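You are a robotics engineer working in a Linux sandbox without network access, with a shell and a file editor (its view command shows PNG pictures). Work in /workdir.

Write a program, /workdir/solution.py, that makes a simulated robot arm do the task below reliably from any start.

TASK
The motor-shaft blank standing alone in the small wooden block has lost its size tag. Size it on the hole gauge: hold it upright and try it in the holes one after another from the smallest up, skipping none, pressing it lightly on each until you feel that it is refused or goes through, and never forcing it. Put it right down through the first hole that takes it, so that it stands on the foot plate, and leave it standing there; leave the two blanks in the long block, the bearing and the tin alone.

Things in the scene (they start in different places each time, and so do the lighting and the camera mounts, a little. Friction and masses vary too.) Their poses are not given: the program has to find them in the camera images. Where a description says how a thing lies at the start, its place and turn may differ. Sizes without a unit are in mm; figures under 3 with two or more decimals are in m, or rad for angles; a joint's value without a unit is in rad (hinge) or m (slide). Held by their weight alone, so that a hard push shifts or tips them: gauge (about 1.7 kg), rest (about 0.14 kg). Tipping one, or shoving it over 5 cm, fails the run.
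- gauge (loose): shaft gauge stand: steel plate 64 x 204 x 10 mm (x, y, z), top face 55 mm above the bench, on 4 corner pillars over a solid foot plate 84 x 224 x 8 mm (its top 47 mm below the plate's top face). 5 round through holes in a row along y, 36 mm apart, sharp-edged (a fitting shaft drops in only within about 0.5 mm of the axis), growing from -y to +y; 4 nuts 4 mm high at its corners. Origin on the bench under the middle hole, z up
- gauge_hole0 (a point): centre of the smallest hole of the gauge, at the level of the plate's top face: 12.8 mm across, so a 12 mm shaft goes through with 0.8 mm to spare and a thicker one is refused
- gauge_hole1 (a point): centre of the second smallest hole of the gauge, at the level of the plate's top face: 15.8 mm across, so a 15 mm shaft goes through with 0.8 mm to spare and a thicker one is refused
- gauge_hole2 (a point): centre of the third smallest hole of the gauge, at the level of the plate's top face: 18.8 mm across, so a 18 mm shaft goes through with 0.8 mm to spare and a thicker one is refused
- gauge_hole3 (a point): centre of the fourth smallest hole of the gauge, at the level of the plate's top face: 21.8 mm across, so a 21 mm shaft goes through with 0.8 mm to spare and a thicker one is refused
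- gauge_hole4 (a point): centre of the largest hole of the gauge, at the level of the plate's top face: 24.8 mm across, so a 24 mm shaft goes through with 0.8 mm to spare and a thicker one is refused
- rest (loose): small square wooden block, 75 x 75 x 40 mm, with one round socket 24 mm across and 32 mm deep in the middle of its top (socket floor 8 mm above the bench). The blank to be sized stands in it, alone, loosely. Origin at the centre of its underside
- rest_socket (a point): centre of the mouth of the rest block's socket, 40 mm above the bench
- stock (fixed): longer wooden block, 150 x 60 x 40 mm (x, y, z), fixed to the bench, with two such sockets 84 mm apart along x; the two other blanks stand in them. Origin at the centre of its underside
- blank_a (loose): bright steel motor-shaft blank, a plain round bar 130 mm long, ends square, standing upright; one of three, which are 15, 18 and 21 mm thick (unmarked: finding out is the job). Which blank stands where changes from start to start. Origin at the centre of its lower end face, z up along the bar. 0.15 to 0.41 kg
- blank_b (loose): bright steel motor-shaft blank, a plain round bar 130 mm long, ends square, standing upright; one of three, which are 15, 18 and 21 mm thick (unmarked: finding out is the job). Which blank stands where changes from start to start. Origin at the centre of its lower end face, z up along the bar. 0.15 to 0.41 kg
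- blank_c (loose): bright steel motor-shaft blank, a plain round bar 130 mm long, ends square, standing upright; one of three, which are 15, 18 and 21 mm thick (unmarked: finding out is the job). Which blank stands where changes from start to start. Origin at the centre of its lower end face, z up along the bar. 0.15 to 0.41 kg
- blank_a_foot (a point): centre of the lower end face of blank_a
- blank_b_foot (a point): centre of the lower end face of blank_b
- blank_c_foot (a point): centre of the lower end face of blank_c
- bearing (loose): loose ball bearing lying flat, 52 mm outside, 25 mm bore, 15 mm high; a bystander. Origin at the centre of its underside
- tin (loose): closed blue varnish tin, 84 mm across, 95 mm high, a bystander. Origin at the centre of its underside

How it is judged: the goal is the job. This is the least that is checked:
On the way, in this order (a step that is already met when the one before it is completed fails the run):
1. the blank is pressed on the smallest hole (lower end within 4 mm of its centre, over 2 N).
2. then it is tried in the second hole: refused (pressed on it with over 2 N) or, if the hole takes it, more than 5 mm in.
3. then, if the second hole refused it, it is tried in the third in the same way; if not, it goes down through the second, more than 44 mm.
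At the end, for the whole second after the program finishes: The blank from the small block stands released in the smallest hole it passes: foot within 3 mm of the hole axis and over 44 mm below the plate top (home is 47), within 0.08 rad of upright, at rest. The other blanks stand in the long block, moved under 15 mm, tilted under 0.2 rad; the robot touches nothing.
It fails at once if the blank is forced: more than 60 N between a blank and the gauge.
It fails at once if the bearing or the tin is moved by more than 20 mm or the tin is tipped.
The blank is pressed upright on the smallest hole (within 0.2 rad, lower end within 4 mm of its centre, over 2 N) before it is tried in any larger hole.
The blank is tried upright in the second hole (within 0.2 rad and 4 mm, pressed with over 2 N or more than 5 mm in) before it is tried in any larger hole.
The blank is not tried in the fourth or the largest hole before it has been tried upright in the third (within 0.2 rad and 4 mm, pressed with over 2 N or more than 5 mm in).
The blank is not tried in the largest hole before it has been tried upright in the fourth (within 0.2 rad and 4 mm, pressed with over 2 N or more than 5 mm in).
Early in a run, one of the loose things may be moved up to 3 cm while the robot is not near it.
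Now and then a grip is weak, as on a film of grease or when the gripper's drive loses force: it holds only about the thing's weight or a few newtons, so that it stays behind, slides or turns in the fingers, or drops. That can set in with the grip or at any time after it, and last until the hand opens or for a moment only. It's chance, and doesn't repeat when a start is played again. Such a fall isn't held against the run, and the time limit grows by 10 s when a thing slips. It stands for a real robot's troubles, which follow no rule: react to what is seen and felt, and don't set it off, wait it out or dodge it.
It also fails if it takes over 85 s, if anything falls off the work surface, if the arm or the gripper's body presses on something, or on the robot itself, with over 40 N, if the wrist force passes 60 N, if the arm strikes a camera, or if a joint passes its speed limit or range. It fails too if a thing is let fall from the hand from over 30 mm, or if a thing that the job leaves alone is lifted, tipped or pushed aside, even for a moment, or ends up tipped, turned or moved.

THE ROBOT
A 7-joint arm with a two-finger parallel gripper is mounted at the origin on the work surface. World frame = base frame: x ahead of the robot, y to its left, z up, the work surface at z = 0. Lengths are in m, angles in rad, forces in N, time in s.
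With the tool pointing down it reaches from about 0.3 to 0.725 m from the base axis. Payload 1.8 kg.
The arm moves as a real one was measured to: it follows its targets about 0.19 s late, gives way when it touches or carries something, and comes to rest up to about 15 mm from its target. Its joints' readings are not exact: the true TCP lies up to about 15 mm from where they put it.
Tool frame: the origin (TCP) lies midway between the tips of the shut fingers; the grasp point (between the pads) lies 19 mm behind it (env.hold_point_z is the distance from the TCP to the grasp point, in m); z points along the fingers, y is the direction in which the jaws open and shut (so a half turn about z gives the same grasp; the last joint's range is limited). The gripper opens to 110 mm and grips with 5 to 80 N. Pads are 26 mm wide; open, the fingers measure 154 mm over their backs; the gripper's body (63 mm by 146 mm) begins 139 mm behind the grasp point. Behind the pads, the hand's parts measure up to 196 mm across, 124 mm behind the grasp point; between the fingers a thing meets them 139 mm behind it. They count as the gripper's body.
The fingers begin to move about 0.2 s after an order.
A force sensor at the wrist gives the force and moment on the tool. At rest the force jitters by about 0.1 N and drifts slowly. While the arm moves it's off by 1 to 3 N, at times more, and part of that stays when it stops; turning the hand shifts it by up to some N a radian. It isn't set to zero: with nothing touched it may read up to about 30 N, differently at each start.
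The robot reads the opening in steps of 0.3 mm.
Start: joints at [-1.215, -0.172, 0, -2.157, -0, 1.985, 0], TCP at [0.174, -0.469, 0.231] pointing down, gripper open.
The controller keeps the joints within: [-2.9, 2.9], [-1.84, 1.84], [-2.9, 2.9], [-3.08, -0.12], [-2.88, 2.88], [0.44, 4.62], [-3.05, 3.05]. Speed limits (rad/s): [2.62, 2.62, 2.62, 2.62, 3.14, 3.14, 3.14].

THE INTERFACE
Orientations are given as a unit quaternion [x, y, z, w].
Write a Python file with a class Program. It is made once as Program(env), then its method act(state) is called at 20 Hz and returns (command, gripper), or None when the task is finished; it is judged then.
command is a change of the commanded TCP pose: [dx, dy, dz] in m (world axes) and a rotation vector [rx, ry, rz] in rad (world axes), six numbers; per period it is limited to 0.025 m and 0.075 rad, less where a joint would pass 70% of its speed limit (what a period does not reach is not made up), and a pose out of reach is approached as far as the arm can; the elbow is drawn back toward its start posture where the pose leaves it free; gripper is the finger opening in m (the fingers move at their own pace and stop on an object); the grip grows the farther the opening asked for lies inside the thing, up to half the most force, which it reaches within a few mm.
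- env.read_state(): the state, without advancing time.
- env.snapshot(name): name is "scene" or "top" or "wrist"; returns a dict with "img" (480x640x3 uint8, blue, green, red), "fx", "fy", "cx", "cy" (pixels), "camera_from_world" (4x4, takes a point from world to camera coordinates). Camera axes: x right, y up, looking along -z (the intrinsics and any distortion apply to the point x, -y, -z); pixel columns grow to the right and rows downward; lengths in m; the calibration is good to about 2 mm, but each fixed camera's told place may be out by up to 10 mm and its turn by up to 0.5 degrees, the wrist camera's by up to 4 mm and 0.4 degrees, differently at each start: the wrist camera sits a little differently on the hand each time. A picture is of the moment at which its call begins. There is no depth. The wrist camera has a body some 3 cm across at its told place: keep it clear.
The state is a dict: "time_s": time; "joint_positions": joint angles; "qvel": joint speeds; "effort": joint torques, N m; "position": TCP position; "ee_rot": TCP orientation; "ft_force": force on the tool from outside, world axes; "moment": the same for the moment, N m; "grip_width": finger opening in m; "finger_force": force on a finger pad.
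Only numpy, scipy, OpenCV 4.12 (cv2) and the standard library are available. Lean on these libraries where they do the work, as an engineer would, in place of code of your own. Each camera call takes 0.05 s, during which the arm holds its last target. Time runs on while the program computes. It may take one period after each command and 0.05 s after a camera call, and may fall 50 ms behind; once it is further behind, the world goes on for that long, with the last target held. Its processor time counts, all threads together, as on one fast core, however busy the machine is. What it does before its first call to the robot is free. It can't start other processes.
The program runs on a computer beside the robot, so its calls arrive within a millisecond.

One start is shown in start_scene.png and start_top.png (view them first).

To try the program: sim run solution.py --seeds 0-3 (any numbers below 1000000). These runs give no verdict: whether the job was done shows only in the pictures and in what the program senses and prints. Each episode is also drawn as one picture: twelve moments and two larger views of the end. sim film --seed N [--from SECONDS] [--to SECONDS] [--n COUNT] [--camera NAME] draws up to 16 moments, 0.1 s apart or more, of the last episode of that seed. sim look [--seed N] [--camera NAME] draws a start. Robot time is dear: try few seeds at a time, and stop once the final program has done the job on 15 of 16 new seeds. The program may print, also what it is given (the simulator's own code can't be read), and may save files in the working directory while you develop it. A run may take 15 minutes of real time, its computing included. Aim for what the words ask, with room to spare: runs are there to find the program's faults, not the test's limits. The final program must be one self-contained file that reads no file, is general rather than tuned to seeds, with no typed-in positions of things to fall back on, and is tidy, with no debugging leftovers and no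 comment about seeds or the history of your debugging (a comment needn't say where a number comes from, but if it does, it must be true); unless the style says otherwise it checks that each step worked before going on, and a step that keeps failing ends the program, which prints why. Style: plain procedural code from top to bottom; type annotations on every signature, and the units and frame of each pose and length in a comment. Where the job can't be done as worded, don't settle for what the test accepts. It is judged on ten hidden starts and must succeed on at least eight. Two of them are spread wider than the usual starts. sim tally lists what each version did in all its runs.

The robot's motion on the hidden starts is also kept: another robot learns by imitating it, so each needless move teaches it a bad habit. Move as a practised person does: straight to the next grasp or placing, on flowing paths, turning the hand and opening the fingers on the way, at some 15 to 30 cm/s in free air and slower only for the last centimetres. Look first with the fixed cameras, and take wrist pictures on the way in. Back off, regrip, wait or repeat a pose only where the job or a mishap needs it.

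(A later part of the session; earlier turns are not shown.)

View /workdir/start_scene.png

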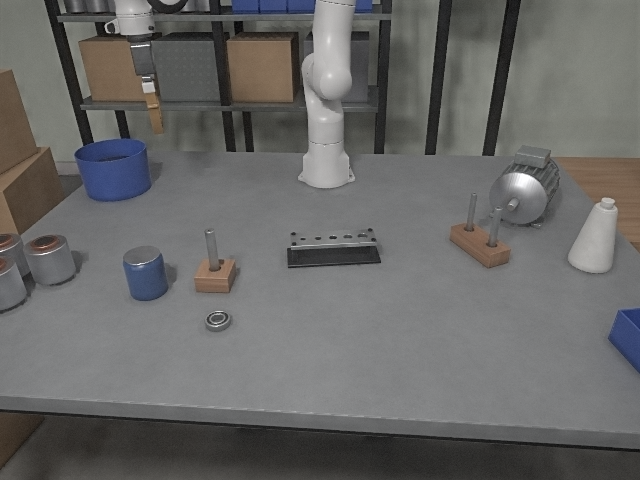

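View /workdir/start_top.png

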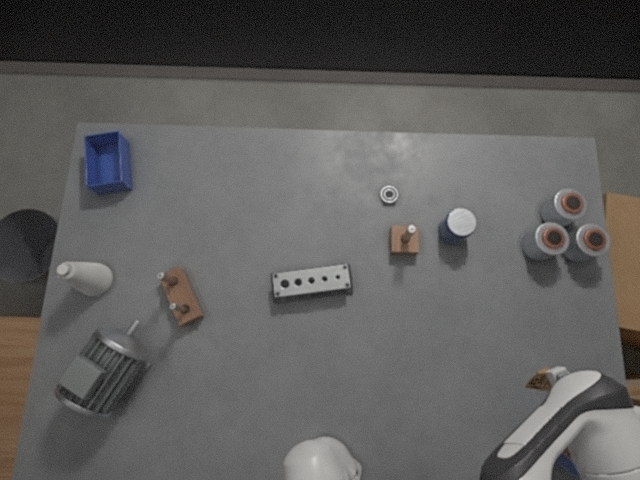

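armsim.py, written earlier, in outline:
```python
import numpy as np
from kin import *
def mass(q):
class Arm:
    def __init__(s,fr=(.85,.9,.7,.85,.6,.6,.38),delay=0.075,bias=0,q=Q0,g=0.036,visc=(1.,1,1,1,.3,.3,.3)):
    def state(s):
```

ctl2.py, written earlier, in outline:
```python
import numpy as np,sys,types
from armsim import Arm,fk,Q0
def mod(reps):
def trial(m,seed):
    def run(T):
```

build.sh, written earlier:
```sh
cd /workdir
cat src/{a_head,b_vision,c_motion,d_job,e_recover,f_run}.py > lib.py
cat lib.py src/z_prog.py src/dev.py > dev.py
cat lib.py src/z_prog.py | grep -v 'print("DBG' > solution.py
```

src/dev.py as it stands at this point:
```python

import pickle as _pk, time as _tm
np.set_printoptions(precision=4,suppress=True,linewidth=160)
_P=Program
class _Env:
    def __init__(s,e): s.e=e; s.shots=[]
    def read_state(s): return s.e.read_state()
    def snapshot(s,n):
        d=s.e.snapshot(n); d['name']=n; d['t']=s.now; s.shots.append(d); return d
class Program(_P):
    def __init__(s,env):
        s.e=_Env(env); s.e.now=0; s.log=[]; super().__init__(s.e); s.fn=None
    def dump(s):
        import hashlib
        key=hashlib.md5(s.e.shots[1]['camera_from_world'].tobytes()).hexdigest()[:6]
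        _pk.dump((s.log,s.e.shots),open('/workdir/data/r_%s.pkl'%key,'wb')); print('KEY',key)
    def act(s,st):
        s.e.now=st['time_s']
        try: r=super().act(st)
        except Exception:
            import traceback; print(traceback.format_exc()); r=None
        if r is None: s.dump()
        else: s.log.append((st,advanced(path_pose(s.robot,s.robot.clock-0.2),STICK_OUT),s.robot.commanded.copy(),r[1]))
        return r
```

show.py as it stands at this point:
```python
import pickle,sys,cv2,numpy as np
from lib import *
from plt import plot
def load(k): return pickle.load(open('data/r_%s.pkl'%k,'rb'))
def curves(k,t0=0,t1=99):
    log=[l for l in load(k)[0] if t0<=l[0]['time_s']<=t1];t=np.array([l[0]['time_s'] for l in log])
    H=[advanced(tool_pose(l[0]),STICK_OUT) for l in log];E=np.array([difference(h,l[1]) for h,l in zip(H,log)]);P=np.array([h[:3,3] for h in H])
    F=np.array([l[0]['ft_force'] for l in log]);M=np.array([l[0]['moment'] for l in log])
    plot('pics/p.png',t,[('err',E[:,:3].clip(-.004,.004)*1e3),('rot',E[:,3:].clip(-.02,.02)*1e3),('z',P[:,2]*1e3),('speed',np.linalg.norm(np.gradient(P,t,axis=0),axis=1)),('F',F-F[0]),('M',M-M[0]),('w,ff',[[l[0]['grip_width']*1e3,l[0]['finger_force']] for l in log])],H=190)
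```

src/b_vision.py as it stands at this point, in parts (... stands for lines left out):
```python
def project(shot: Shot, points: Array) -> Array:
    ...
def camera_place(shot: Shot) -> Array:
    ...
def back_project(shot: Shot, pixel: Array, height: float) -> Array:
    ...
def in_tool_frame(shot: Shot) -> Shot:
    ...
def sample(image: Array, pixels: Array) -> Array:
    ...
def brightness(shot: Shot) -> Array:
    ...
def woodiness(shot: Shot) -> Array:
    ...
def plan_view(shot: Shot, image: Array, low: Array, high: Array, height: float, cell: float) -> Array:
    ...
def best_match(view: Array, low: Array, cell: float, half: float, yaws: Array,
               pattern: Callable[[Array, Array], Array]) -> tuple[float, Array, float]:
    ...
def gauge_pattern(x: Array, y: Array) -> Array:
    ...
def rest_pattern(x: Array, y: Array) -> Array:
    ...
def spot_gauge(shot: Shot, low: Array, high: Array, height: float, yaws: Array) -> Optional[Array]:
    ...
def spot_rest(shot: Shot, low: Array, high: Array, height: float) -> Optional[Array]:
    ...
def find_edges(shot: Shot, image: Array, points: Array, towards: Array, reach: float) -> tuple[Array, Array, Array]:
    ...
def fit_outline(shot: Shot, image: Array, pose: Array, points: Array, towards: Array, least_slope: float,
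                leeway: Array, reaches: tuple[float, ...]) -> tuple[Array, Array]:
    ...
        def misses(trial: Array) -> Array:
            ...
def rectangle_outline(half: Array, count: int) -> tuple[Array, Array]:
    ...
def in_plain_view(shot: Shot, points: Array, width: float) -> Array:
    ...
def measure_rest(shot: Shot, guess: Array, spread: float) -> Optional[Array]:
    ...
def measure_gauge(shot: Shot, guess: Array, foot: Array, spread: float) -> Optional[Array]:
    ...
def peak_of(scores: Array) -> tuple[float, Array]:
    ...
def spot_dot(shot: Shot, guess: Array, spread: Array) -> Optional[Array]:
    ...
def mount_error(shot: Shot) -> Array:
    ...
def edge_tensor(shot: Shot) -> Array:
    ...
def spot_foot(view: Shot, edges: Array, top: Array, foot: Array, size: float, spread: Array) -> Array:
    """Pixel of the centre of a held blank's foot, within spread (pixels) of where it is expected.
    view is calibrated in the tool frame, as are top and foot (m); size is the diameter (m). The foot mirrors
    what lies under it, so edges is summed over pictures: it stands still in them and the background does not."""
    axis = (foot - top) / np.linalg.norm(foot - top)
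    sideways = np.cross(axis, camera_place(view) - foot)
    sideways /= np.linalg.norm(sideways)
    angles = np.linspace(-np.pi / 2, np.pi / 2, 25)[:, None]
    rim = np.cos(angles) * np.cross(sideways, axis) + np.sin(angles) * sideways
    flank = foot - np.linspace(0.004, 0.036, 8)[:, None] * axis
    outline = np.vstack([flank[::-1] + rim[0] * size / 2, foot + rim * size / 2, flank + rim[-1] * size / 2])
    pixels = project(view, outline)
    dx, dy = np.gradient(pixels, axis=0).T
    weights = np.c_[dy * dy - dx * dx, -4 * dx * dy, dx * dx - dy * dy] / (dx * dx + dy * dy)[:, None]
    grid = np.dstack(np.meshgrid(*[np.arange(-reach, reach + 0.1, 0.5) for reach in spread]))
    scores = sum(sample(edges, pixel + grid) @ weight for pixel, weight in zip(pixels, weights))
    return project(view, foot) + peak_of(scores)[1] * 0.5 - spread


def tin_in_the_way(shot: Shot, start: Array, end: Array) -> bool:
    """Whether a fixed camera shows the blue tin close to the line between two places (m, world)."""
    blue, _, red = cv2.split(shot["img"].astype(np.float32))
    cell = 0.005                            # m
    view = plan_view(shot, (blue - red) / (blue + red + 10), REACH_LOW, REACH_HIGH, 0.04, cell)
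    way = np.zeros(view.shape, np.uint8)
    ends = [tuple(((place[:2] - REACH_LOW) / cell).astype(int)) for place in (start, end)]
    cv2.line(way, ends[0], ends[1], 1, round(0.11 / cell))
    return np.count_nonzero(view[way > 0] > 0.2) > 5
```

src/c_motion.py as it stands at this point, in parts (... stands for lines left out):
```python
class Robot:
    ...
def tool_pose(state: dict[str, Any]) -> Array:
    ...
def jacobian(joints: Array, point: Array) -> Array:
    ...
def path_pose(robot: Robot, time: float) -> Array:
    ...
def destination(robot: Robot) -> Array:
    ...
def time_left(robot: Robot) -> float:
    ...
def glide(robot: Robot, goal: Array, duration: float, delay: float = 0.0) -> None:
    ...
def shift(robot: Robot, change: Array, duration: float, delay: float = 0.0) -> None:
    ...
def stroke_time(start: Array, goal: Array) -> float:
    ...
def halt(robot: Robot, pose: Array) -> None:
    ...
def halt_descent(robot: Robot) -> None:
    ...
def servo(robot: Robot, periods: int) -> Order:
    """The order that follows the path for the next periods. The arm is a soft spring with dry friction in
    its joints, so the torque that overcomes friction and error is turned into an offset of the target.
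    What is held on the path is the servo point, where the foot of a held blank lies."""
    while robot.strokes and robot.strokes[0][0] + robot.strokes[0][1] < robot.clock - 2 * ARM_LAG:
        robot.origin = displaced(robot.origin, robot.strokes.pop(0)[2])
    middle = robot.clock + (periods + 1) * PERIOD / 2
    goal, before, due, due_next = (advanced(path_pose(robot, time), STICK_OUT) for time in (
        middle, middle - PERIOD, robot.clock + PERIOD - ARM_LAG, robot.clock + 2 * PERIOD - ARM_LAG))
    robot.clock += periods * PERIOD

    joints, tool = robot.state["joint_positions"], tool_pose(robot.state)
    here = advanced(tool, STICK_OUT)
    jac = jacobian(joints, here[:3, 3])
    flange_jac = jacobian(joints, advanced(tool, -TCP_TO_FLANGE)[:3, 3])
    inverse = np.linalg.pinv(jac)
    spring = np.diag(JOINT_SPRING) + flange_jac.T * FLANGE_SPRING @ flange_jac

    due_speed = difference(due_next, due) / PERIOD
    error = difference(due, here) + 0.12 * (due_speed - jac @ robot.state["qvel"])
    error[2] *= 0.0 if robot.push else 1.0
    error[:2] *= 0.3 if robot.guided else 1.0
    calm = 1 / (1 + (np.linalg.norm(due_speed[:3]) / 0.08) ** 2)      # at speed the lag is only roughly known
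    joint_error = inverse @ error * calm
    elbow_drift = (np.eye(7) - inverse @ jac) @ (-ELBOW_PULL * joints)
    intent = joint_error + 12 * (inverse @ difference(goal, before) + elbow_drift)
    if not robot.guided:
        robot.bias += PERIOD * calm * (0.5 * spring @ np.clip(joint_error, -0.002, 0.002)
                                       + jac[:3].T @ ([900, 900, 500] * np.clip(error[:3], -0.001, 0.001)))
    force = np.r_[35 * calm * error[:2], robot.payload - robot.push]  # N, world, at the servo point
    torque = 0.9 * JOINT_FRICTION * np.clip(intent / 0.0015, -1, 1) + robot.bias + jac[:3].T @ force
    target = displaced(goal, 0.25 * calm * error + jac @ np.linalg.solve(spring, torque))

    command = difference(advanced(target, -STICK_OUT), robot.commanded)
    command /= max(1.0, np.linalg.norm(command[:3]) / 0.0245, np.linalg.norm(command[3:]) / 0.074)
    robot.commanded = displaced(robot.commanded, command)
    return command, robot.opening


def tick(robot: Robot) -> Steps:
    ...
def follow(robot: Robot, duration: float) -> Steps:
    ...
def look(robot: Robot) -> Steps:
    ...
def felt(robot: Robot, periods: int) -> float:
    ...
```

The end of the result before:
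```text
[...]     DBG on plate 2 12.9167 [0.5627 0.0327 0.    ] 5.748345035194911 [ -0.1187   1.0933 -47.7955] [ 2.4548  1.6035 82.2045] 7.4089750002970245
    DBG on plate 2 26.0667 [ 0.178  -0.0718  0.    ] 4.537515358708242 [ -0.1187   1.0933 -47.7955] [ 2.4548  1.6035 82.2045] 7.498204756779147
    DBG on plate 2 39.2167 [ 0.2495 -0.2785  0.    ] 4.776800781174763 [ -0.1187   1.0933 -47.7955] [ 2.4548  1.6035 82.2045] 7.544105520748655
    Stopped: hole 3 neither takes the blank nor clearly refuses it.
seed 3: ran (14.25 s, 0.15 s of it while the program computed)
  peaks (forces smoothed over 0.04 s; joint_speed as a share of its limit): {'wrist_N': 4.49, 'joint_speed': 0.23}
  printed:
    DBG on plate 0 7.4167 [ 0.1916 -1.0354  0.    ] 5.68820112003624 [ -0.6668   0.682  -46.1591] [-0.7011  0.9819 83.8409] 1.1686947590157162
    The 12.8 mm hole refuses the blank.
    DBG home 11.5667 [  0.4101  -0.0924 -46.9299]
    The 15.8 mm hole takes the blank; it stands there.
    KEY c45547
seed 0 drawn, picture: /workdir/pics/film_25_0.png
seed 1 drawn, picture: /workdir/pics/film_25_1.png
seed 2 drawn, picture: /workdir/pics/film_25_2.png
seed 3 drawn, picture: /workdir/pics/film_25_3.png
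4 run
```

```bash
cd /workdir; python3 - <<'E'
s=open('src/dev.py').read()
s=s.replace("_pk.dump((s.log,s.e.shots),","_pk.dump((s.log,[{**d,'img':cv2.imencode('.png',d['img'],[cv2.IMWRITE_PNG_COMPRESSION,1])[1] if i<70 else cv2.imencode('.jpg',d['img'],[cv2.IMWRITE_JPEG_QUALITY,90])[1]} for i,d in enumerate(s.e.shots)]),")
s=s.replace("        try: r=super().act(st)","        try: r=super().act(st) if st['time_s']<TMAX else None").replace("_P=Program","_P=Program\nTMAX=23.5")
open('src/dev.py','w').write(s)
s=open('show.py').read()
s=s.replace("def load(k): return pickle.load(open('data/r_%s.pkl'%k,'rb'))","""def load(k):
    log,sh=pickle.load(open('data/r_%s.pkl'%k,'rb'))
    for d in sh:
        if d['img'].ndim<3: d['img']=cv2.imdecode(d['img'],1)
    return log,sh""")
open('show.py','w').write(s)
E
bash build.sh; sim run dev.py --seeds 0-1
```

```text
seed 0: ran (25.92 s, 1.12 s of it while the program computed)
  peaks (forces smoothed over 0.04 s; joint_speed as a share of its limit): {'wrist_N': 4.17, 'joint_speed': 0.17}
  printed:
    DBG on plate 0 6.9167 [ 0.0945 -0.098   0.    ] 6.442982071605606 [ -0.2363   0.313  -46.3128] [ 1.9745  0.806  83.6872] 5.208358404043115
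    The 12.8 mm hole refuses the blank.
    DBG on plate 1 9.3167 [ 0.513  -1.3883 -0.    ] 6.571871652912327 [ -0.2363   0.313  -46.3128] [ 1.9745  0.806  83.6872] 5.2350313453399036
    DBG on plate 1 22.4667 [ 0.1288 -0.2666  0.    ] 5.2276740523267815 [ -0.2363   0.313  -46.3128] [ 1.9745  0.806  83.6872] 5.235863129503422
    KEY 6ff141
seed 1: ran (26.06 s, 1.31 s of it while the program computed)
  peaks (forces smoothed over 0.04 s; joint_speed as a share of its limit): {'wrist_N': 5.12, 'joint_speed': 0.23}
  printed:
    The grip failed; taking the blank anew.
    DBG 4.1667 0.005700679883677213 0.01891 9.689138523446559
    DBG on plate 0 10.3167 [-1.7996  0.736   0.    ] 5.28622979523807 [  0.1592  -3.0037 -46.1748] [ 0.3552  0.3587 83.8252] 8.080741024121929
    The 12.8 mm hole refuses the blank.
    DBG on plate 1 12.8167 [ 0.2013 -0.4915 -0.    ] 5.355851588400094 [  0.1592  -3.0037 -46.1748] [ 0.3552  0.3587 83.8252] 7.3138419602667355
    The 15.8 mm hole refuses the blank.
    DBG on plate 2 15.4667 [ 0.1709 -0.142   0.    ] 4.9849786090621055 [  0.1592  -3.0037 -46.1748] [ 0.3552  0.3587 83.8252] 7.40306285306979
    KEY fd685e
seed 0 drawn, picture: /workdir/pics/film_27_0.png
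seed 1 drawn, picture: /workdir/pics/film_27_1.png
2 run
```

```bash
cd /workdir; python3 - <<'E'
from show import *
curves('6ff141',0,23)
log,sh=load('6ff141')
L=[l for l in log if 9<l[0]['time_s']<19.8]
P=np.array([advanced(tool_pose(l[0]),.085)[:3,3] for l in L]);C=np.array([l[1][:3,3] for l in L]);c=C[12]
im=np.full((600,600,3),255,np.uint8)
for X,col in((C,(0,180,0)),(P,(200,0,0))):cv2.polylines(im,[((X-c)[:,:2]*1e5+300).astype(np.int32)],False,col,1)
rows=[]
for k,ts in(('6ff141',(5.4,6.3,9.2,10.3,12.4,22.3)),('fd685e',(8.5,9.5,10.2,14.7,15.4,16.5))):
    log,sh=load(k);T=np.array([s['t'] for s in sh])
    rows.append(np.hstack([cv2.resize(sh[np.argmin(abs(T-t))]['img'][210:270,295:345],None,fx=6,fy=6,interpolation=cv2.INTER_CUBIC) for t in ts]))
cv2.imwrite('pics/w.png',np.vstack(rows+[np.hstack([im,im*0,im*0])]))
E
```

View /workdir/pics/w.png

View /workdir/pics/p.png

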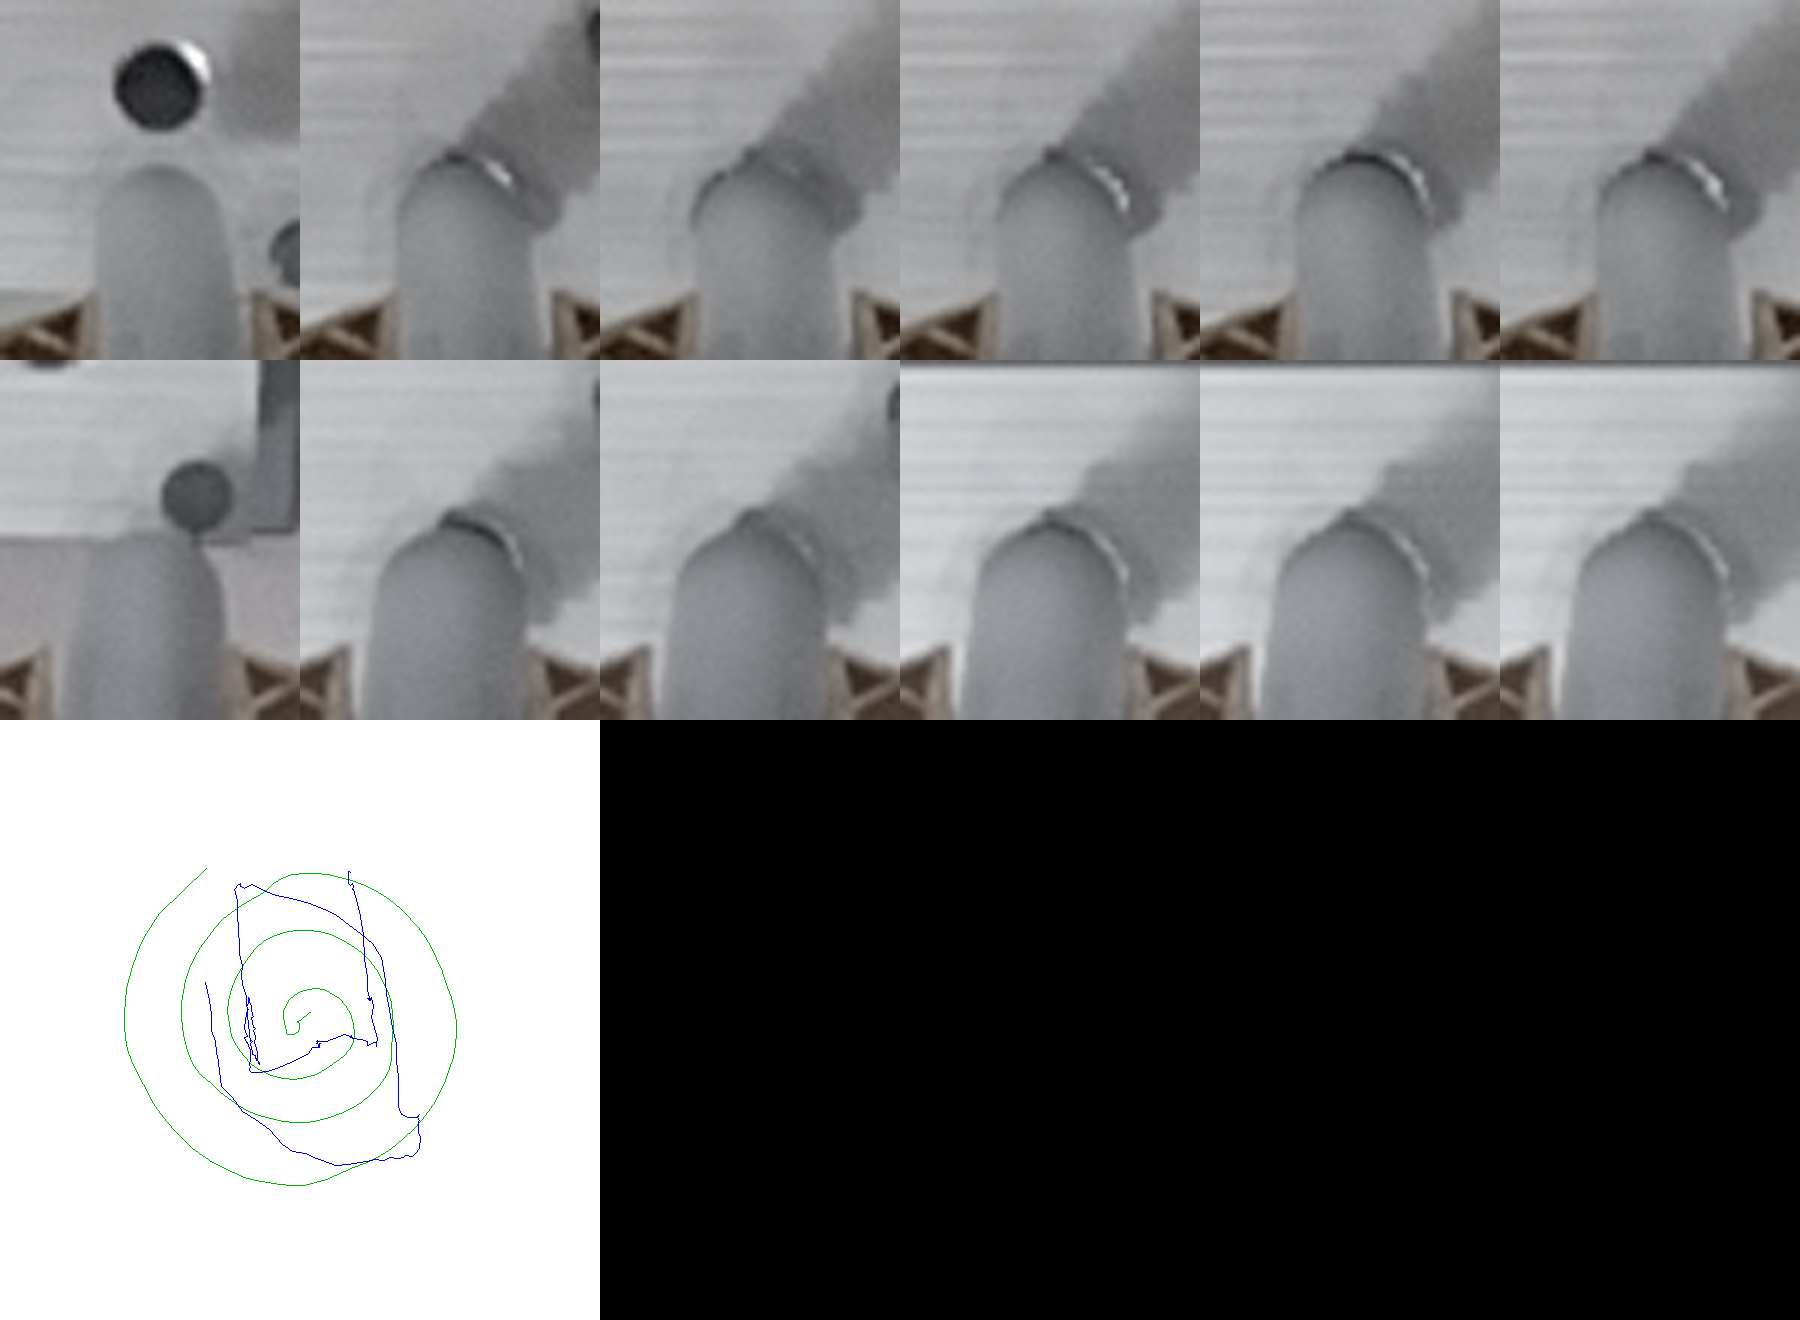

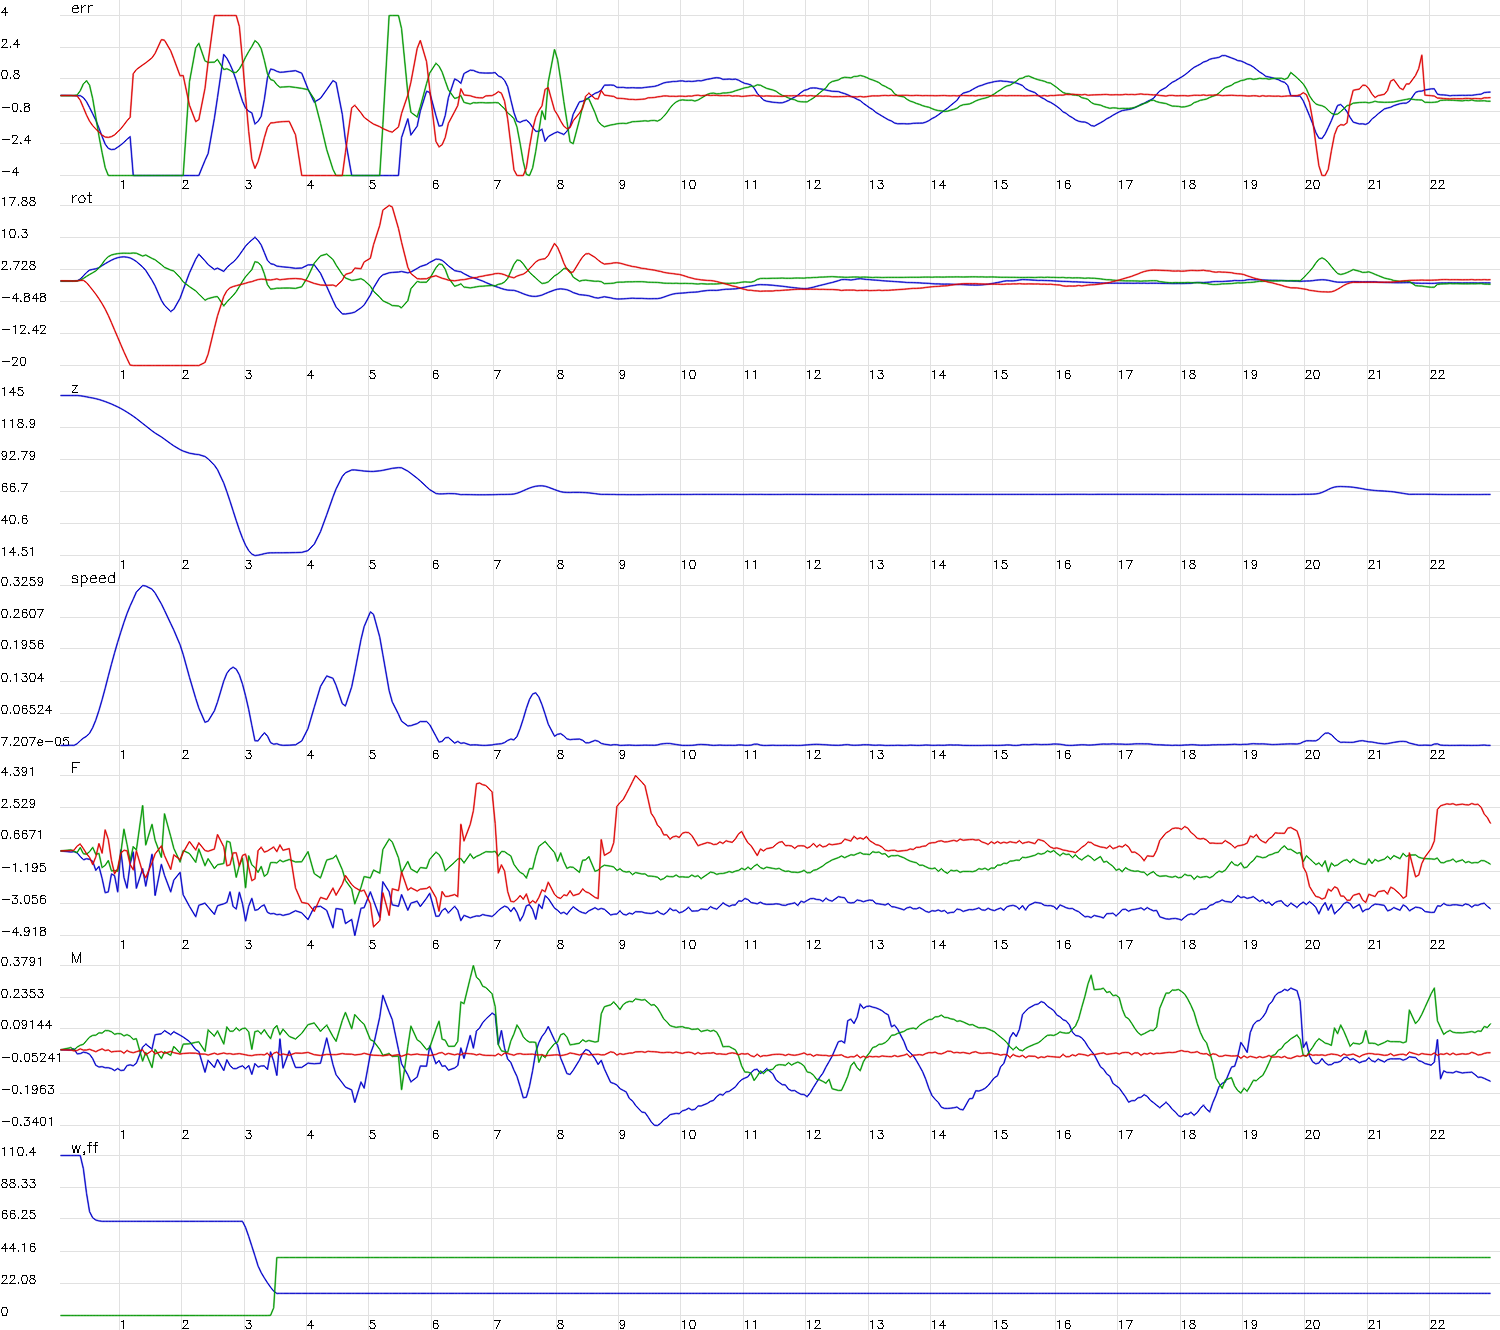

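```bash
cd /workdir; cat > replay.py <<'E'
from show import *
np.set_printoptions(precision=2,suppress=True,linewidth=160)
ims=[]
for k,size,top,foot,t0,t1 in(('6ff141',.015,[-.24,.31,-46.3],[1.97,.8,83.7],4.3,6.0),('fd685e',.018,[.16,-3,-46.2],[.36,.36,83.8],7.4,9.3),('c45547',.015,[-.67,.68,-46.2],[-.7,.98,83.8],4.5,6.5)):
    log,sh=load(k);top=np.array(top)*1e-3;foot=np.array(foot)*1e-3;print(k,mount_error({**sh[0],'tool':tool_pose(log[0][0]),'width':.11})*1e3)
    T=np.array([l[0]['time_s'] for l in log]);tot=0;row=[]
    for s in sh[2:]:
        if s['t']<3.6:
            r=measure_rest(s,make_pose(np.r_[s['tool'][:2,3],.045],np.eye(3)),.1)
            if r is not None: print('rest',s['t'],s['tool'][2,3],r[:3,3]*1e3)
        if t0<s['t']<t1:
            v=in_tool_frame(s);e=edge_tensor(s);tot=tot+e
            st=log[np.argmin(abs(T-s['t']))][0]
            print(round(s['t'],2),(s['tool'][:3,3]-st['position'])*1e3,transform(s['tool'],foot)[2].round(3),[back_project(v,spot_foot(v,e,top,foot,size+d,np.array([4,5])),foot[2])[:2]*1e3 for d in(-.001,0,.001)])
            row.append(cv2.resize(s['img'][215:265,300:340],None,fx=4,fy=4,interpolation=cv2.INTER_CUBIC))
    m=(tot[...,0]+tot[...,2])[215:265,300:340];m=cv2.cvtColor(cv2.resize(m/m.max()*255,None,fx=4,fy=4).astype(np.uint8),8)
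    for p in project(v,np.vstack([foot+circle(24)*size/2,foot+[0,size/2,-.03],foot+[0,-size/2,-.03]])): cv2.circle(m,tuple(np.round((p-[300,215]+.5)*4-.5).astype(int)),1,(0,0,255),-1)
    row=(row+[row[-1]*0]*12)[:11];ims.append(np.hstack([m]+row))
cv2.imwrite('pics/w.png',np.vstack(ims))
E
python3 replay.py
```

View /workdir/pics/w.png

```text
6ff141 [-2.41 -2.01  0.  ]
rest 1.7167 0.19435079882044837 [ 462.78 -225.42   45.91]
rest 1.8667 0.18886773610709467 [ 463.56 -224.21   46.37]
rest 2.0167 0.18465956807199527 [ 464.63 -224.33   50.02]
rest 2.1167 0.18290112858332847 [ 465.37 -224.44   52.4 ]
rest 2.2667 0.1817273499399058 [ 464.68 -223.51   48.76]
rest 2.4167 0.17830645892819755 [ 464.4  -223.01   47.51]
rest 2.5667 0.16945793692054711 [ 464.68 -222.83   48.43]
4.32 [-0.01  0.01 -0.  ] 0.049 [array([ 1.87, -1.25]), array([ 1.38, -0.88]), array([ 0.89, -0.45])]
4.47 [0.   0.01 0.01] 0.07 [array([ 2.64, -1.11]), array([ 6.33, -0.62]), array([1.72, 0.08])]
4.62 [-0.01 -0.02  0.02] 0.083 [array([2.91, 0.88]), array([2.4 , 0.19]), array([1.75, 0.28])]
4.77 [-0.    0.    0.02] 0.086 [array([2.34, 1.78]), array([1.97, 1.35]), array([1.36, 1.13])]
4.92 [-0.    0.01  0.01] 0.085 [array([ 2.04, -0.6 ]), array([ 1.55, -0.03]), array([0.91, 0.57])]
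5.07 [-0.01  0.03 -0.01] 0.084 [array([ 2.38, -0.3 ]), array([1.92, 0.52]), array([1.38, 0.64])]
5.22 [-0.01  0.01 -0.  ] 0.085 [array([1.52, 1.97]), array([1.09, 1.59]), array([0.7 , 1.27])]
5.37 [-0.   -0.    0.01] 0.087 [array([2.49, 1.43]), array([2.02, 1.02]), array([1.5 , 0.71])]
5.52 [-0.02  0.01 -0.01] 0.087 [array([2.37, 1.46]), array([2.  , 0.51]), array([1.39, 0.62])]
5.67 [0.   0.01 0.01] 0.083 [array([ 6.34, -1.89]), array([ 6.33, -0.6 ]), array([ 6.33, -0.38])]
5.82 [-0.    0.01  0.01] 0.077 [array([ 5.11, -1.3 ]), array([ 5.41, -0.15]), array([4.82, 0.08])]
5.97 [-0.01  0.   -0.  ] 0.069 [array([ 4.48, -0.04]), array([3.79, 0.06]), array([3.21, 0.04])]
fd685e [-3.05 -2.83  0.  ]
rest 2.0167 0.18973801218446606 [ 542.02 -294.51   51.49]
rest 2.1667 0.18592869452292504 [ 542.81 -293.02   51.22]
rest 2.2667 0.1833747492309974 [ 543.06 -292.28   51.72]
rest 2.4167 0.18072005927347626 [ 541.2  -292.22   43.87]
rest 2.5667 0.1781335266973265 [ 540.34 -291.95   43.09]
rest 2.7167 0.17067149432419626 [ 540.27 -291.82   44.95]
7.47 [-0.    0.02 -0.02] 0.082 [array([0.43, 1.16]), array([-0.02,  0.72]), array([-0.51,  0.4 ])]
7.62 [ 0.02  0.03 -0.  ] 0.08 [array([0.76, 0.89]), array([0.23, 0.53]), array([-0.39,  0.3 ])]
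7.77 [-0.01 -0.02 -0.01] 0.08 [array([0.87, 0.67]), array([0.33, 0.39]), array([-0.34,  0.27])]
7.92 [-0.01  0.01 -0.01] 0.082 [array([0.85, 0.67]), array([0.32, 0.42]), array([-0.35,  0.29])]
8.07 [-0.01  0.02 -0.01] 0.082 [array([0.94, 0.4 ]), array([0.38, 0.15]), array([-0.29,  0.11])]
8.22 [-0.   -0.01 -0.01] 0.083 [array([0.96, 0.4 ]), array([0.42, 0.14]), array([-0.28,  0.09])]
8.37 [-0.02  0.   -0.01] 0.083 [array([ 0.91, -0.41]), array([0.38, 0.01]), array([-0.3 ,  0.01])]
8.52 [-0.    0.02 -0.  ] 0.083 [array([0.87, 0.77]), array([0.4 , 0.41]), array([-0.38,  0.21])]
8.67 [-0.    0.01 -0.01] 0.083 [array([1.06, 0.79]), array([0.5 , 0.65]), array([-0.42,  0.48])]
8.82 [-0.    0.01 -0.01] 0.084 [array([0.89, 0.28]), array([0.27, 0.36]), array([-0.39,  0.37])]
8.97 [-0.    0.   -0.01] 0.086 [array([0.9 , 0.64]), array([0.42, 0.22]), array([-0.23,  0.11])]
9.12 [-0.   -0.01 -0.01] 0.083 [array([4.74, 1.24]), array([4.74, 0.67]), array([4.74, 0.39])]
9.27 [-0.01  0.03 -0.02] 0.074 [array([4.74, 0.42]), array([3.91, 0.46]), array([3.35, 0.29])]
c45547 [ 0.3  -3.13  0.  ]
rest 1.4167 0.20118301362770458 [ 397.87 -279.01   42.61]
rest 1.5667 0.19558292939535163 [ 399.17 -276.58   41.71]
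rest 1.7167 0.19083707796957802 [ 398.86 -279.01   47.75]
rest 1.8667 0.18586269624506888 [ 399.16 -277.69   46.78]
rest 1.9667 0.18242138808360547 [ 399.1  -276.58   43.44]
rest 2.1167 0.17961268024661897 [ 398.75 -275.97   41.5 ]
rest 2.2667 0.1773580630083474 [ 398.31 -275.81   40.01]
rest 2.4167 0.16875007606993103 [ 398.37 -275.53   41.55]
4.52 [-0.02  0.01 -0.01] 0.084 [array([0.32, 0.67]), array([-0.31,  0.84]), array([-0.99,  0.8 ])]
4.67 [-0.02  0.02 -0.01] 0.088 [array([-0.34,  1.52]), array([-0.9 ,  1.27]), array([-1.52,  0.93])]
4.82 [-0.01  0.02 -0.01] 0.086 [array([-0.45,  1.1 ]), array([-1.17,  1.06]), array([-2.12,  0.86])]
4.97 [-0.01  0.01 -0.01] 0.086 [array([-0.08,  1.15]), array([-0.81,  1.1 ]), array([-1.35,  0.96])]
5.12 [0.   0.   0.01] 0.087 [array([-0.13,  1.14]), array([-0.81,  1.09]), array([-1.41,  0.94])]
5.27 [-0.    0.01 -0.01] 0.087 [array([-0.03,  1.04]), array([-0.72,  0.99]), array([-1.33,  0.85])]
5.42 [-0.01 -0.    0.  ] 0.088 [array([0.1 , 0.98]), array([-0.6 ,  0.96]), array([-1.19,  0.76])]
5.57 [-0.    0.01 -0.01] 0.09 [array([0.12, 0.97]), array([-0.64,  1.11]), array([-1.29,  1.04])]
5.72 [-0.    0.01  0.  ] 0.09 [array([-0.22,  0.98]), array([-0.87,  0.94]), array([-1.41,  0.8 ])]
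5.87 [-0.01  0.01 -0.01] 0.084 [array([3.66, 0.31]), array([3.66, 0.23]), array([ 2.92, -0.14])]
6.02 [-0.    0.01 -0.01] 0.077 [array([3.66, 0.28]), array([3.66, 0.2 ]), array([2.79, 0.04])]
6.17 [-0.01 -0.01 -0.02] 0.072 [array([1.71, 1.02]), array([1.09, 0.94]), array([0.4 , 0.85])]
6.47 [-0.    0.01  0.  ] 0.069 [array([1.15, 0.66]), array([0.49, 0.64]), array([-0.14,  0.53])]
```

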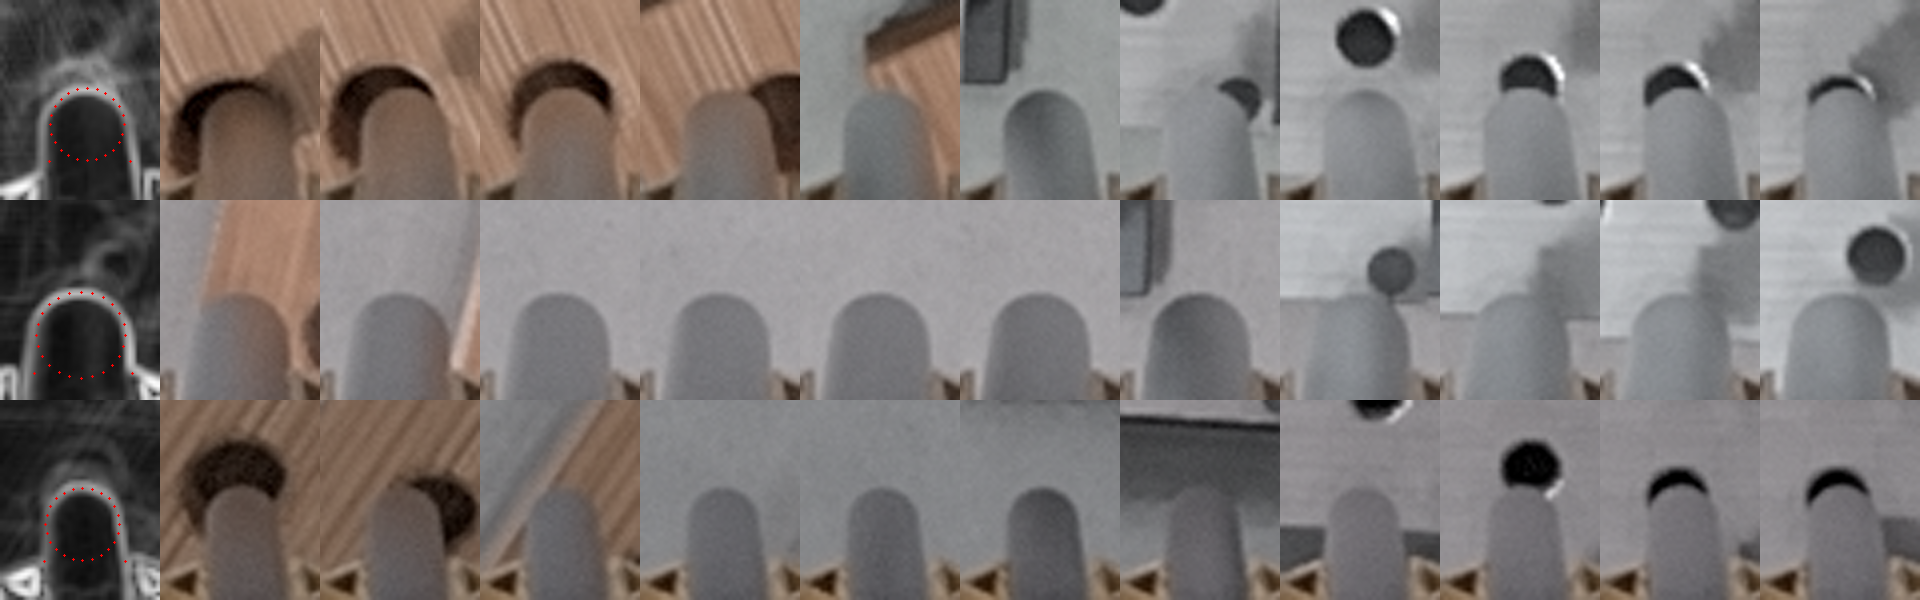

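```bash
cd /workdir; python3 - <<'E'
s=open('src/b_vision.py').read()
a=s.index("    outline = np.vstack([flank");b=s.index("def tin_in")
s=s[:a]+'''    grid = np.dstack(np.meshgrid(*[np.arange(-reach, reach + 0.1, 0.5) for reach in spread]))
    peaks = []
    for radius in size / 2 + np.arange(-0.0003, 0.0011, 0.00015):    # m; blur makes the outline look wider
        outline = np.vstack([flank[::-1] + rim[0] * radius, foot + rim * radius, flank + rim[-1] * radius])
        pixels = project(view, outline)
        dx, dy = np.gradient(pixels, axis=0).T
        weights = np.c_[dy * dy - dx * dx, -4 * dx * dy, dx * dx - dy * dy] / (dx * dx + dy * dy)[:, None]
        seen = sample(edges, pixels[:, None] + grid.reshape(-1, 2))
        peaks.append(peak_of(np.einsum("pgc,pc->g", seen, weights).reshape(grid.shape[:2])))
    return project(view, foot) + max(peaks, key=lambda peak: peak[0])[1] * 0.5 - spread


'''+s[b:]
open('src/b_vision.py','w').write(s)
s=open('src/c_motion.py').read()
s=s.replace('''    torque = 0.9''','''    if robot.push:                          # the foot drags on the plate
        force[:2] += 0.22 * robot.push * np.tanh((error[:2] + 6 * step[:2]) / 0.0008)
    torque = 0.9''').replace("    intent = joint_error + 12 * (inverse @ difference(goal, before) + elbow_drift)","    step = difference(goal, before)\n    intent = joint_error + 12 * (inverse @ step + elbow_drift)")
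open('src/c_motion.py','w').write(s)
E
bash build.sh
sed -i 's/for d in(-.001,0,.001)\])/for d in(0,)],back_project(v,spot_foot(v,tot,top,foot,size,np.array([4,7])),foot[2])[:2]*1e3)/; /print(.rest/d; s/^            r=measure_rest.*/            pass/' replay.py; time python3 replay.py | cut -c1-5,26-
cat > ctl3.py <<'E'
import numpy as np,sys
from armsim import *
from ctl2 import mod,FR
FOOT=np.eye(4);FOOT[2,3]=.3483+.085
class CArm(Arm):
    lam=None;inside=False
    def step(s,c):
        s.C=s.C.copy();s.C[:3,3]+=c[:3];s.C[:3,:3]=Rot.from_rotvec(c[3:]).as_matrix()@s.C[:3,:3]
        q=s.qt;T,J=fk(q);Ji=np.linalg.pinv(J);q=q+Ji@err(s.C,T)+(np.eye(7)-Ji@J)@(s.g*np.array([0,0,1,0,1,0,0])*(Q0-q))
        T,J=fk(q);s.qt=q+np.linalg.pinv(J)@err(s.C,T)
        J=fk(s.q,FL)[1];K=np.diag(KQ)+J.T*KX@J;D=np.diag(KD+s.visc)+J.T*KXD@J;h=.005
        M=mass(s.q);A=np.linalg.inv(M+h*D);T,Jf=fk(s.q,FOOT);p=T[:3,3].copy();Jc=Jf[:3];B=A@Jc.T*h;W=np.diag(Jc@B)
        if s.lam is None:s.lam=np.zeros(3)
        for k in range(10):
            s.buf.append(s.qt);qt=s.buf.pop(0)
            if np.hypot(*(p[:2]-s.hole[:2]))<.00045 and p[2]<s.hole[2]-.00008: s.inside=True
            sup=not s.inside and np.hypot(*(p[:2]-s.hole[:2]))>.00045 and p[2]<s.hole[2]+.0005
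            if not sup:s.lam[:]=0
            v=A@(M@s.v+h*(K@(qt-s.q)-s.load*J[2]+s.f+Jc.T@s.lam))
            for it in range(8):
                for j in range(7):
                    f=min(max(s.f[j]-v[j]/(A[j,j]*h),-s.fr[j]),s.fr[j]);v+=A[:,j]*h*(f-s.f[j]);s.f[j]=f
                if sup:
                    gap=p[2]-s.hole[2]
                    l=max(0,s.lam[2]-(Jc[2]@v+(gap/h if gap>0 else gap*20))/W[2]);v+=B[:,2]*(l-s.lam[2]);s.lam[2]=l
                    t=s.lam[:2]-(Jc[:2]@v)/W[:2].max();t*=min(1,s.mu*l/(np.hypot(*t)+1e-9));v+=B[:,:2]@(t-s.lam[:2]);s.lam[:2]=t
            s.v=v;s.q=s.q+h*v;p+=h*Jc@v
        s.F=s.lam.copy();s.t+=.05
def trial(m,seed,P,full=False):
    push,pitch,ds,da=P
    r=np.random.default_rng(seed);np.random.seed(seed)
    q=np.array([-.1,r.uniform(-.3,.4),r.choice([.1,.05]),0,0,0,0]);q[3]=-2.3+q[1]*.9;q[5]=q[1]-q[3];q[4]=-q[2]*q[1]
    a=CArm(fr=FR*r.uniform(.85,1.15,7),delay=.09,q=q);a.load=r.uniform(-.7,.7);a.mu=r.uniform(.12,.4)
    T=fk(q)[0];R=m.Robot(None,a.state(),T,T,None,None);c0=fk(q,FOOT)[0][:3,3];an=r.uniform(0,6.28);rad=r.uniform(.0005,.0012);a.hole=c0+[rad*np.cos(an),rad*np.sin(an),-.003];log=[]
    def tick():
        R.state=a.state();a.step(m.servo(R,1)[0]);log.append(np.r_[fk(a.q,FOOT)[0][:3,3]-c0,a.F[2]])
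    for i in range(40):
        m.shift(R,np.array([0,0,-.00035]),.15);tick()
        if a.F[2]>1 or a.inside:break
    m.halt_descent(R);R.push=push
    for i in range(8):tick()
    ang=0;last=np.zeros(3)
    for i in range(240):
        if a.inside and not full:break
        rr=pitch*ang/6.283;ang+=min(ds/(rr+1e-6),da);p=rr*np.array([np.cos(ang),np.sin(ang),0]);m.shift(R,p-last,.15);last=p;tick()
        if rr>.0018:
            if not full:i=240
            break
    return np.array(log) if full else i*.05
def score(x):
    m=mod(x[0]);o=np.array([trial(m,s,x[1]) for s in range(32)]);return (o>11).sum(),o[o<11].mean().round(2),o[o<11].max().round(2)
if __name__=='__main__':
    from multiprocessing import Pool
    b=(4,.0005,.00015,.25)
    V=[([],p) for p in[b,(3,.0005,.00015,.25),(5.5,.0005,.00015,.25),(4,.0003,.00015,.25),(4,.0004,.00025,.35),(4,.0003,.00025,.35),(4,.0005,.0001,.15)]]+[([r],b) for r in[("0.22 * robot.push","0*robot.push"),("0.22 * robot.push","0.35*robot.push"),("0.22 * robot.push","0.5*robot.push"),("/ 0.0008)","/0.0003)"),("+ 6 * step","+2*step"),("+ 6 * step","+15*step")]]
    with Pool(4) as p:
        for v,s in zip(V,p.map(score,V,1)):print(v,*s)
    import cv2
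    m=mod([]);ims=[]
    for s in range(4):
        L=trial(m,s,b,True);im=np.full((450,450,3),255,np.uint8);cv2.polylines(im,[(L[:,:2]*1e5+225).astype(np.int32)],False,(200,0,0));ims.append(im);print(L[20:,3].mean())
    cv2.imwrite('pics/p.png',np.hstack(ims))
E
time OMP_NUM_THREADS=1 OPENBLAS_NUM_THREADS=1 python3 ctl3.py
```

View /workdir/pics/p.png

```text
6ff14]
4.32 0.049 [array([3.17, 0.63])] [3.17 0.63]
4.47 7 [array([0.84, 0.27])] [0.67 0.21]
4.62 0.083 [array([1.  , 0.35])] [0.77 0.28]
4.77 0.086 [array([0.82, 0.96])] [0.74 0.4 ]
4.92 0.085 [array([0.14, 0.57])] [0.66 0.43]
5.07 0.084 [array([0.78, 0.64])] [0.65 0.46]
5.22 0.085 [array([0.75, 1.32])] [0.64 0.48]
5.37 0.087 [array([1.17, 0.71])] [0.67 0.5 ]
5.52 0.087 [array([0.67, 0.64])] [0.68 0.51]
5.67 83 [array([ 6.33, -0.4 ])] [0.68 0.52]
5.82 0.077 [array([ 4.86, -1.15])] [0.66 0.53]
5.97 0.069 [array([3.26, 0.06])] [0.63 0.52]
fd685]
7.47 0.082 [array([-0.45,  0.43])] [-0.45  0.43]
7.62 0.08 [array([-0.5 ,  0.25])] [-0.39  0.38]
7.77 0.08 [array([-0.45,  0.25])] [-0.52  0.29]
7.92 0.082 [array([-0.45,  0.27])] [-0.5   0.28]
8.07 0.082 [array([-0.39,  0.13])] [-0.48  0.26]
8.22 0.083 [array([-0.38,  0.1 ])] [-0.46  0.23]
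8.37 0.083 [array([-0.4 ,  0.04])] [-0.45  0.21]
8.52 0.083 [array([-0.48,  0.17])] [-0.45  0.2 ]
8.67 0.083 [array([-0.38,  0.49])] [-0.45  0.23]
8.82 0.084 [array([-0.09,  0.37])] [-0.46  0.24]
8.97 0.086 [array([-0.84,  0.12])] [-0.45  0.23]
9.12 0.083 [array([4.74, 0.42])] [-0.43  0.22]
9.27 0.074 [array([3.73, 0.4 ])] [-0.44  0.21]
c4554]
4.52 0.084 [array([0.09, 0.73])] [0.09 0.73]
4.67 0.088 [array([-0.62,  1.48])] [-0.08  1.01]
4.82 0.086 [array([-1.07,  1.07])] [-0.26  1.04]
4.97 0.086 [array([-0.4 ,  1.12])] [-0.3   1.06]
5.12 87 [array([-0.45,  1.11])] [-0.34  1.07]
5.27 0.087 [array([-0.35,  1.03])] [-0.34  1.06]
5.42 0.088 [array([-0.13,  0.98])] [-0.32  1.05]
5.57 0.09 [array([-0.23,  1.02])] [-0.31  1.05]
5.72 0.09 [array([-0.72,  0.97])] [-0.34  1.04]
5.87 0.084 [array([3.66, 0.32])] [-0.33  1.03]
6.02 0.077 [array([3.66, 0.27])] [-0.32  1.03]
6.17 0.072 [array([1.44, 0.98])] [-0.32  1.03]
6.47 0.069 [array([0.91, 0.64])] [-0.19  1.03]
([], (4, 0.0005, 0.00015, 0.25)) 5 4.28 7.35
([], (3, 0.0005, 0.00015, 0.25)) 3 3.82 7.15
([], (5.5, 0.0005, 0.00015, 0.25)) 5 4.32 7.3
([], (4, 0.0003, 0.00015, 0.25)) 2 5.82 10.95
([], (4, 0.0004, 0.00025, 0.35)) 4 3.08 5.9
([], (4, 0.0003, 0.00025, 0.35)) 4 4.22 7.85
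([], (4, 0.0005, 0.0001, 0.15)) 4 5.28 9.15
([('0.22 * robot.push', '0*robot.push')], (4, 0.0005, 0.00015, 0.25)) 20 4.57 7.55
([('0.22 * robot.push', '0.35*robot.push')], (4, 0.0005, 0.00015, 0.25)) 0 3.0 6.75
([('0.22 * robot.push', '0.5*robot.push')], (4, 0.0005, 0.00015, 0.25)) 1 1.84 3.85
([('/ 0.0008)', '/0.0003)')], (4, 0.0005, 0.00015, 0.25)) 1 3.29 7.1
([('+ 6 * step', '+2*step')], (4, 0.0005, 0.00015, 0.25)) 4 3.94 7.2
([('+ 6 * step', '+15*step')], (4, 0.0005, 0.00015, 0.25)) 4 3.36 7.2
4.5748120829145735
4.078160507982788
1.4947069794013832
1.8866772346271685

real	0m2.010s
user	0m2.440s
sys	0m0.148s

real	1m1.607s
user	3m34.944s
sys	0m0.194s
```

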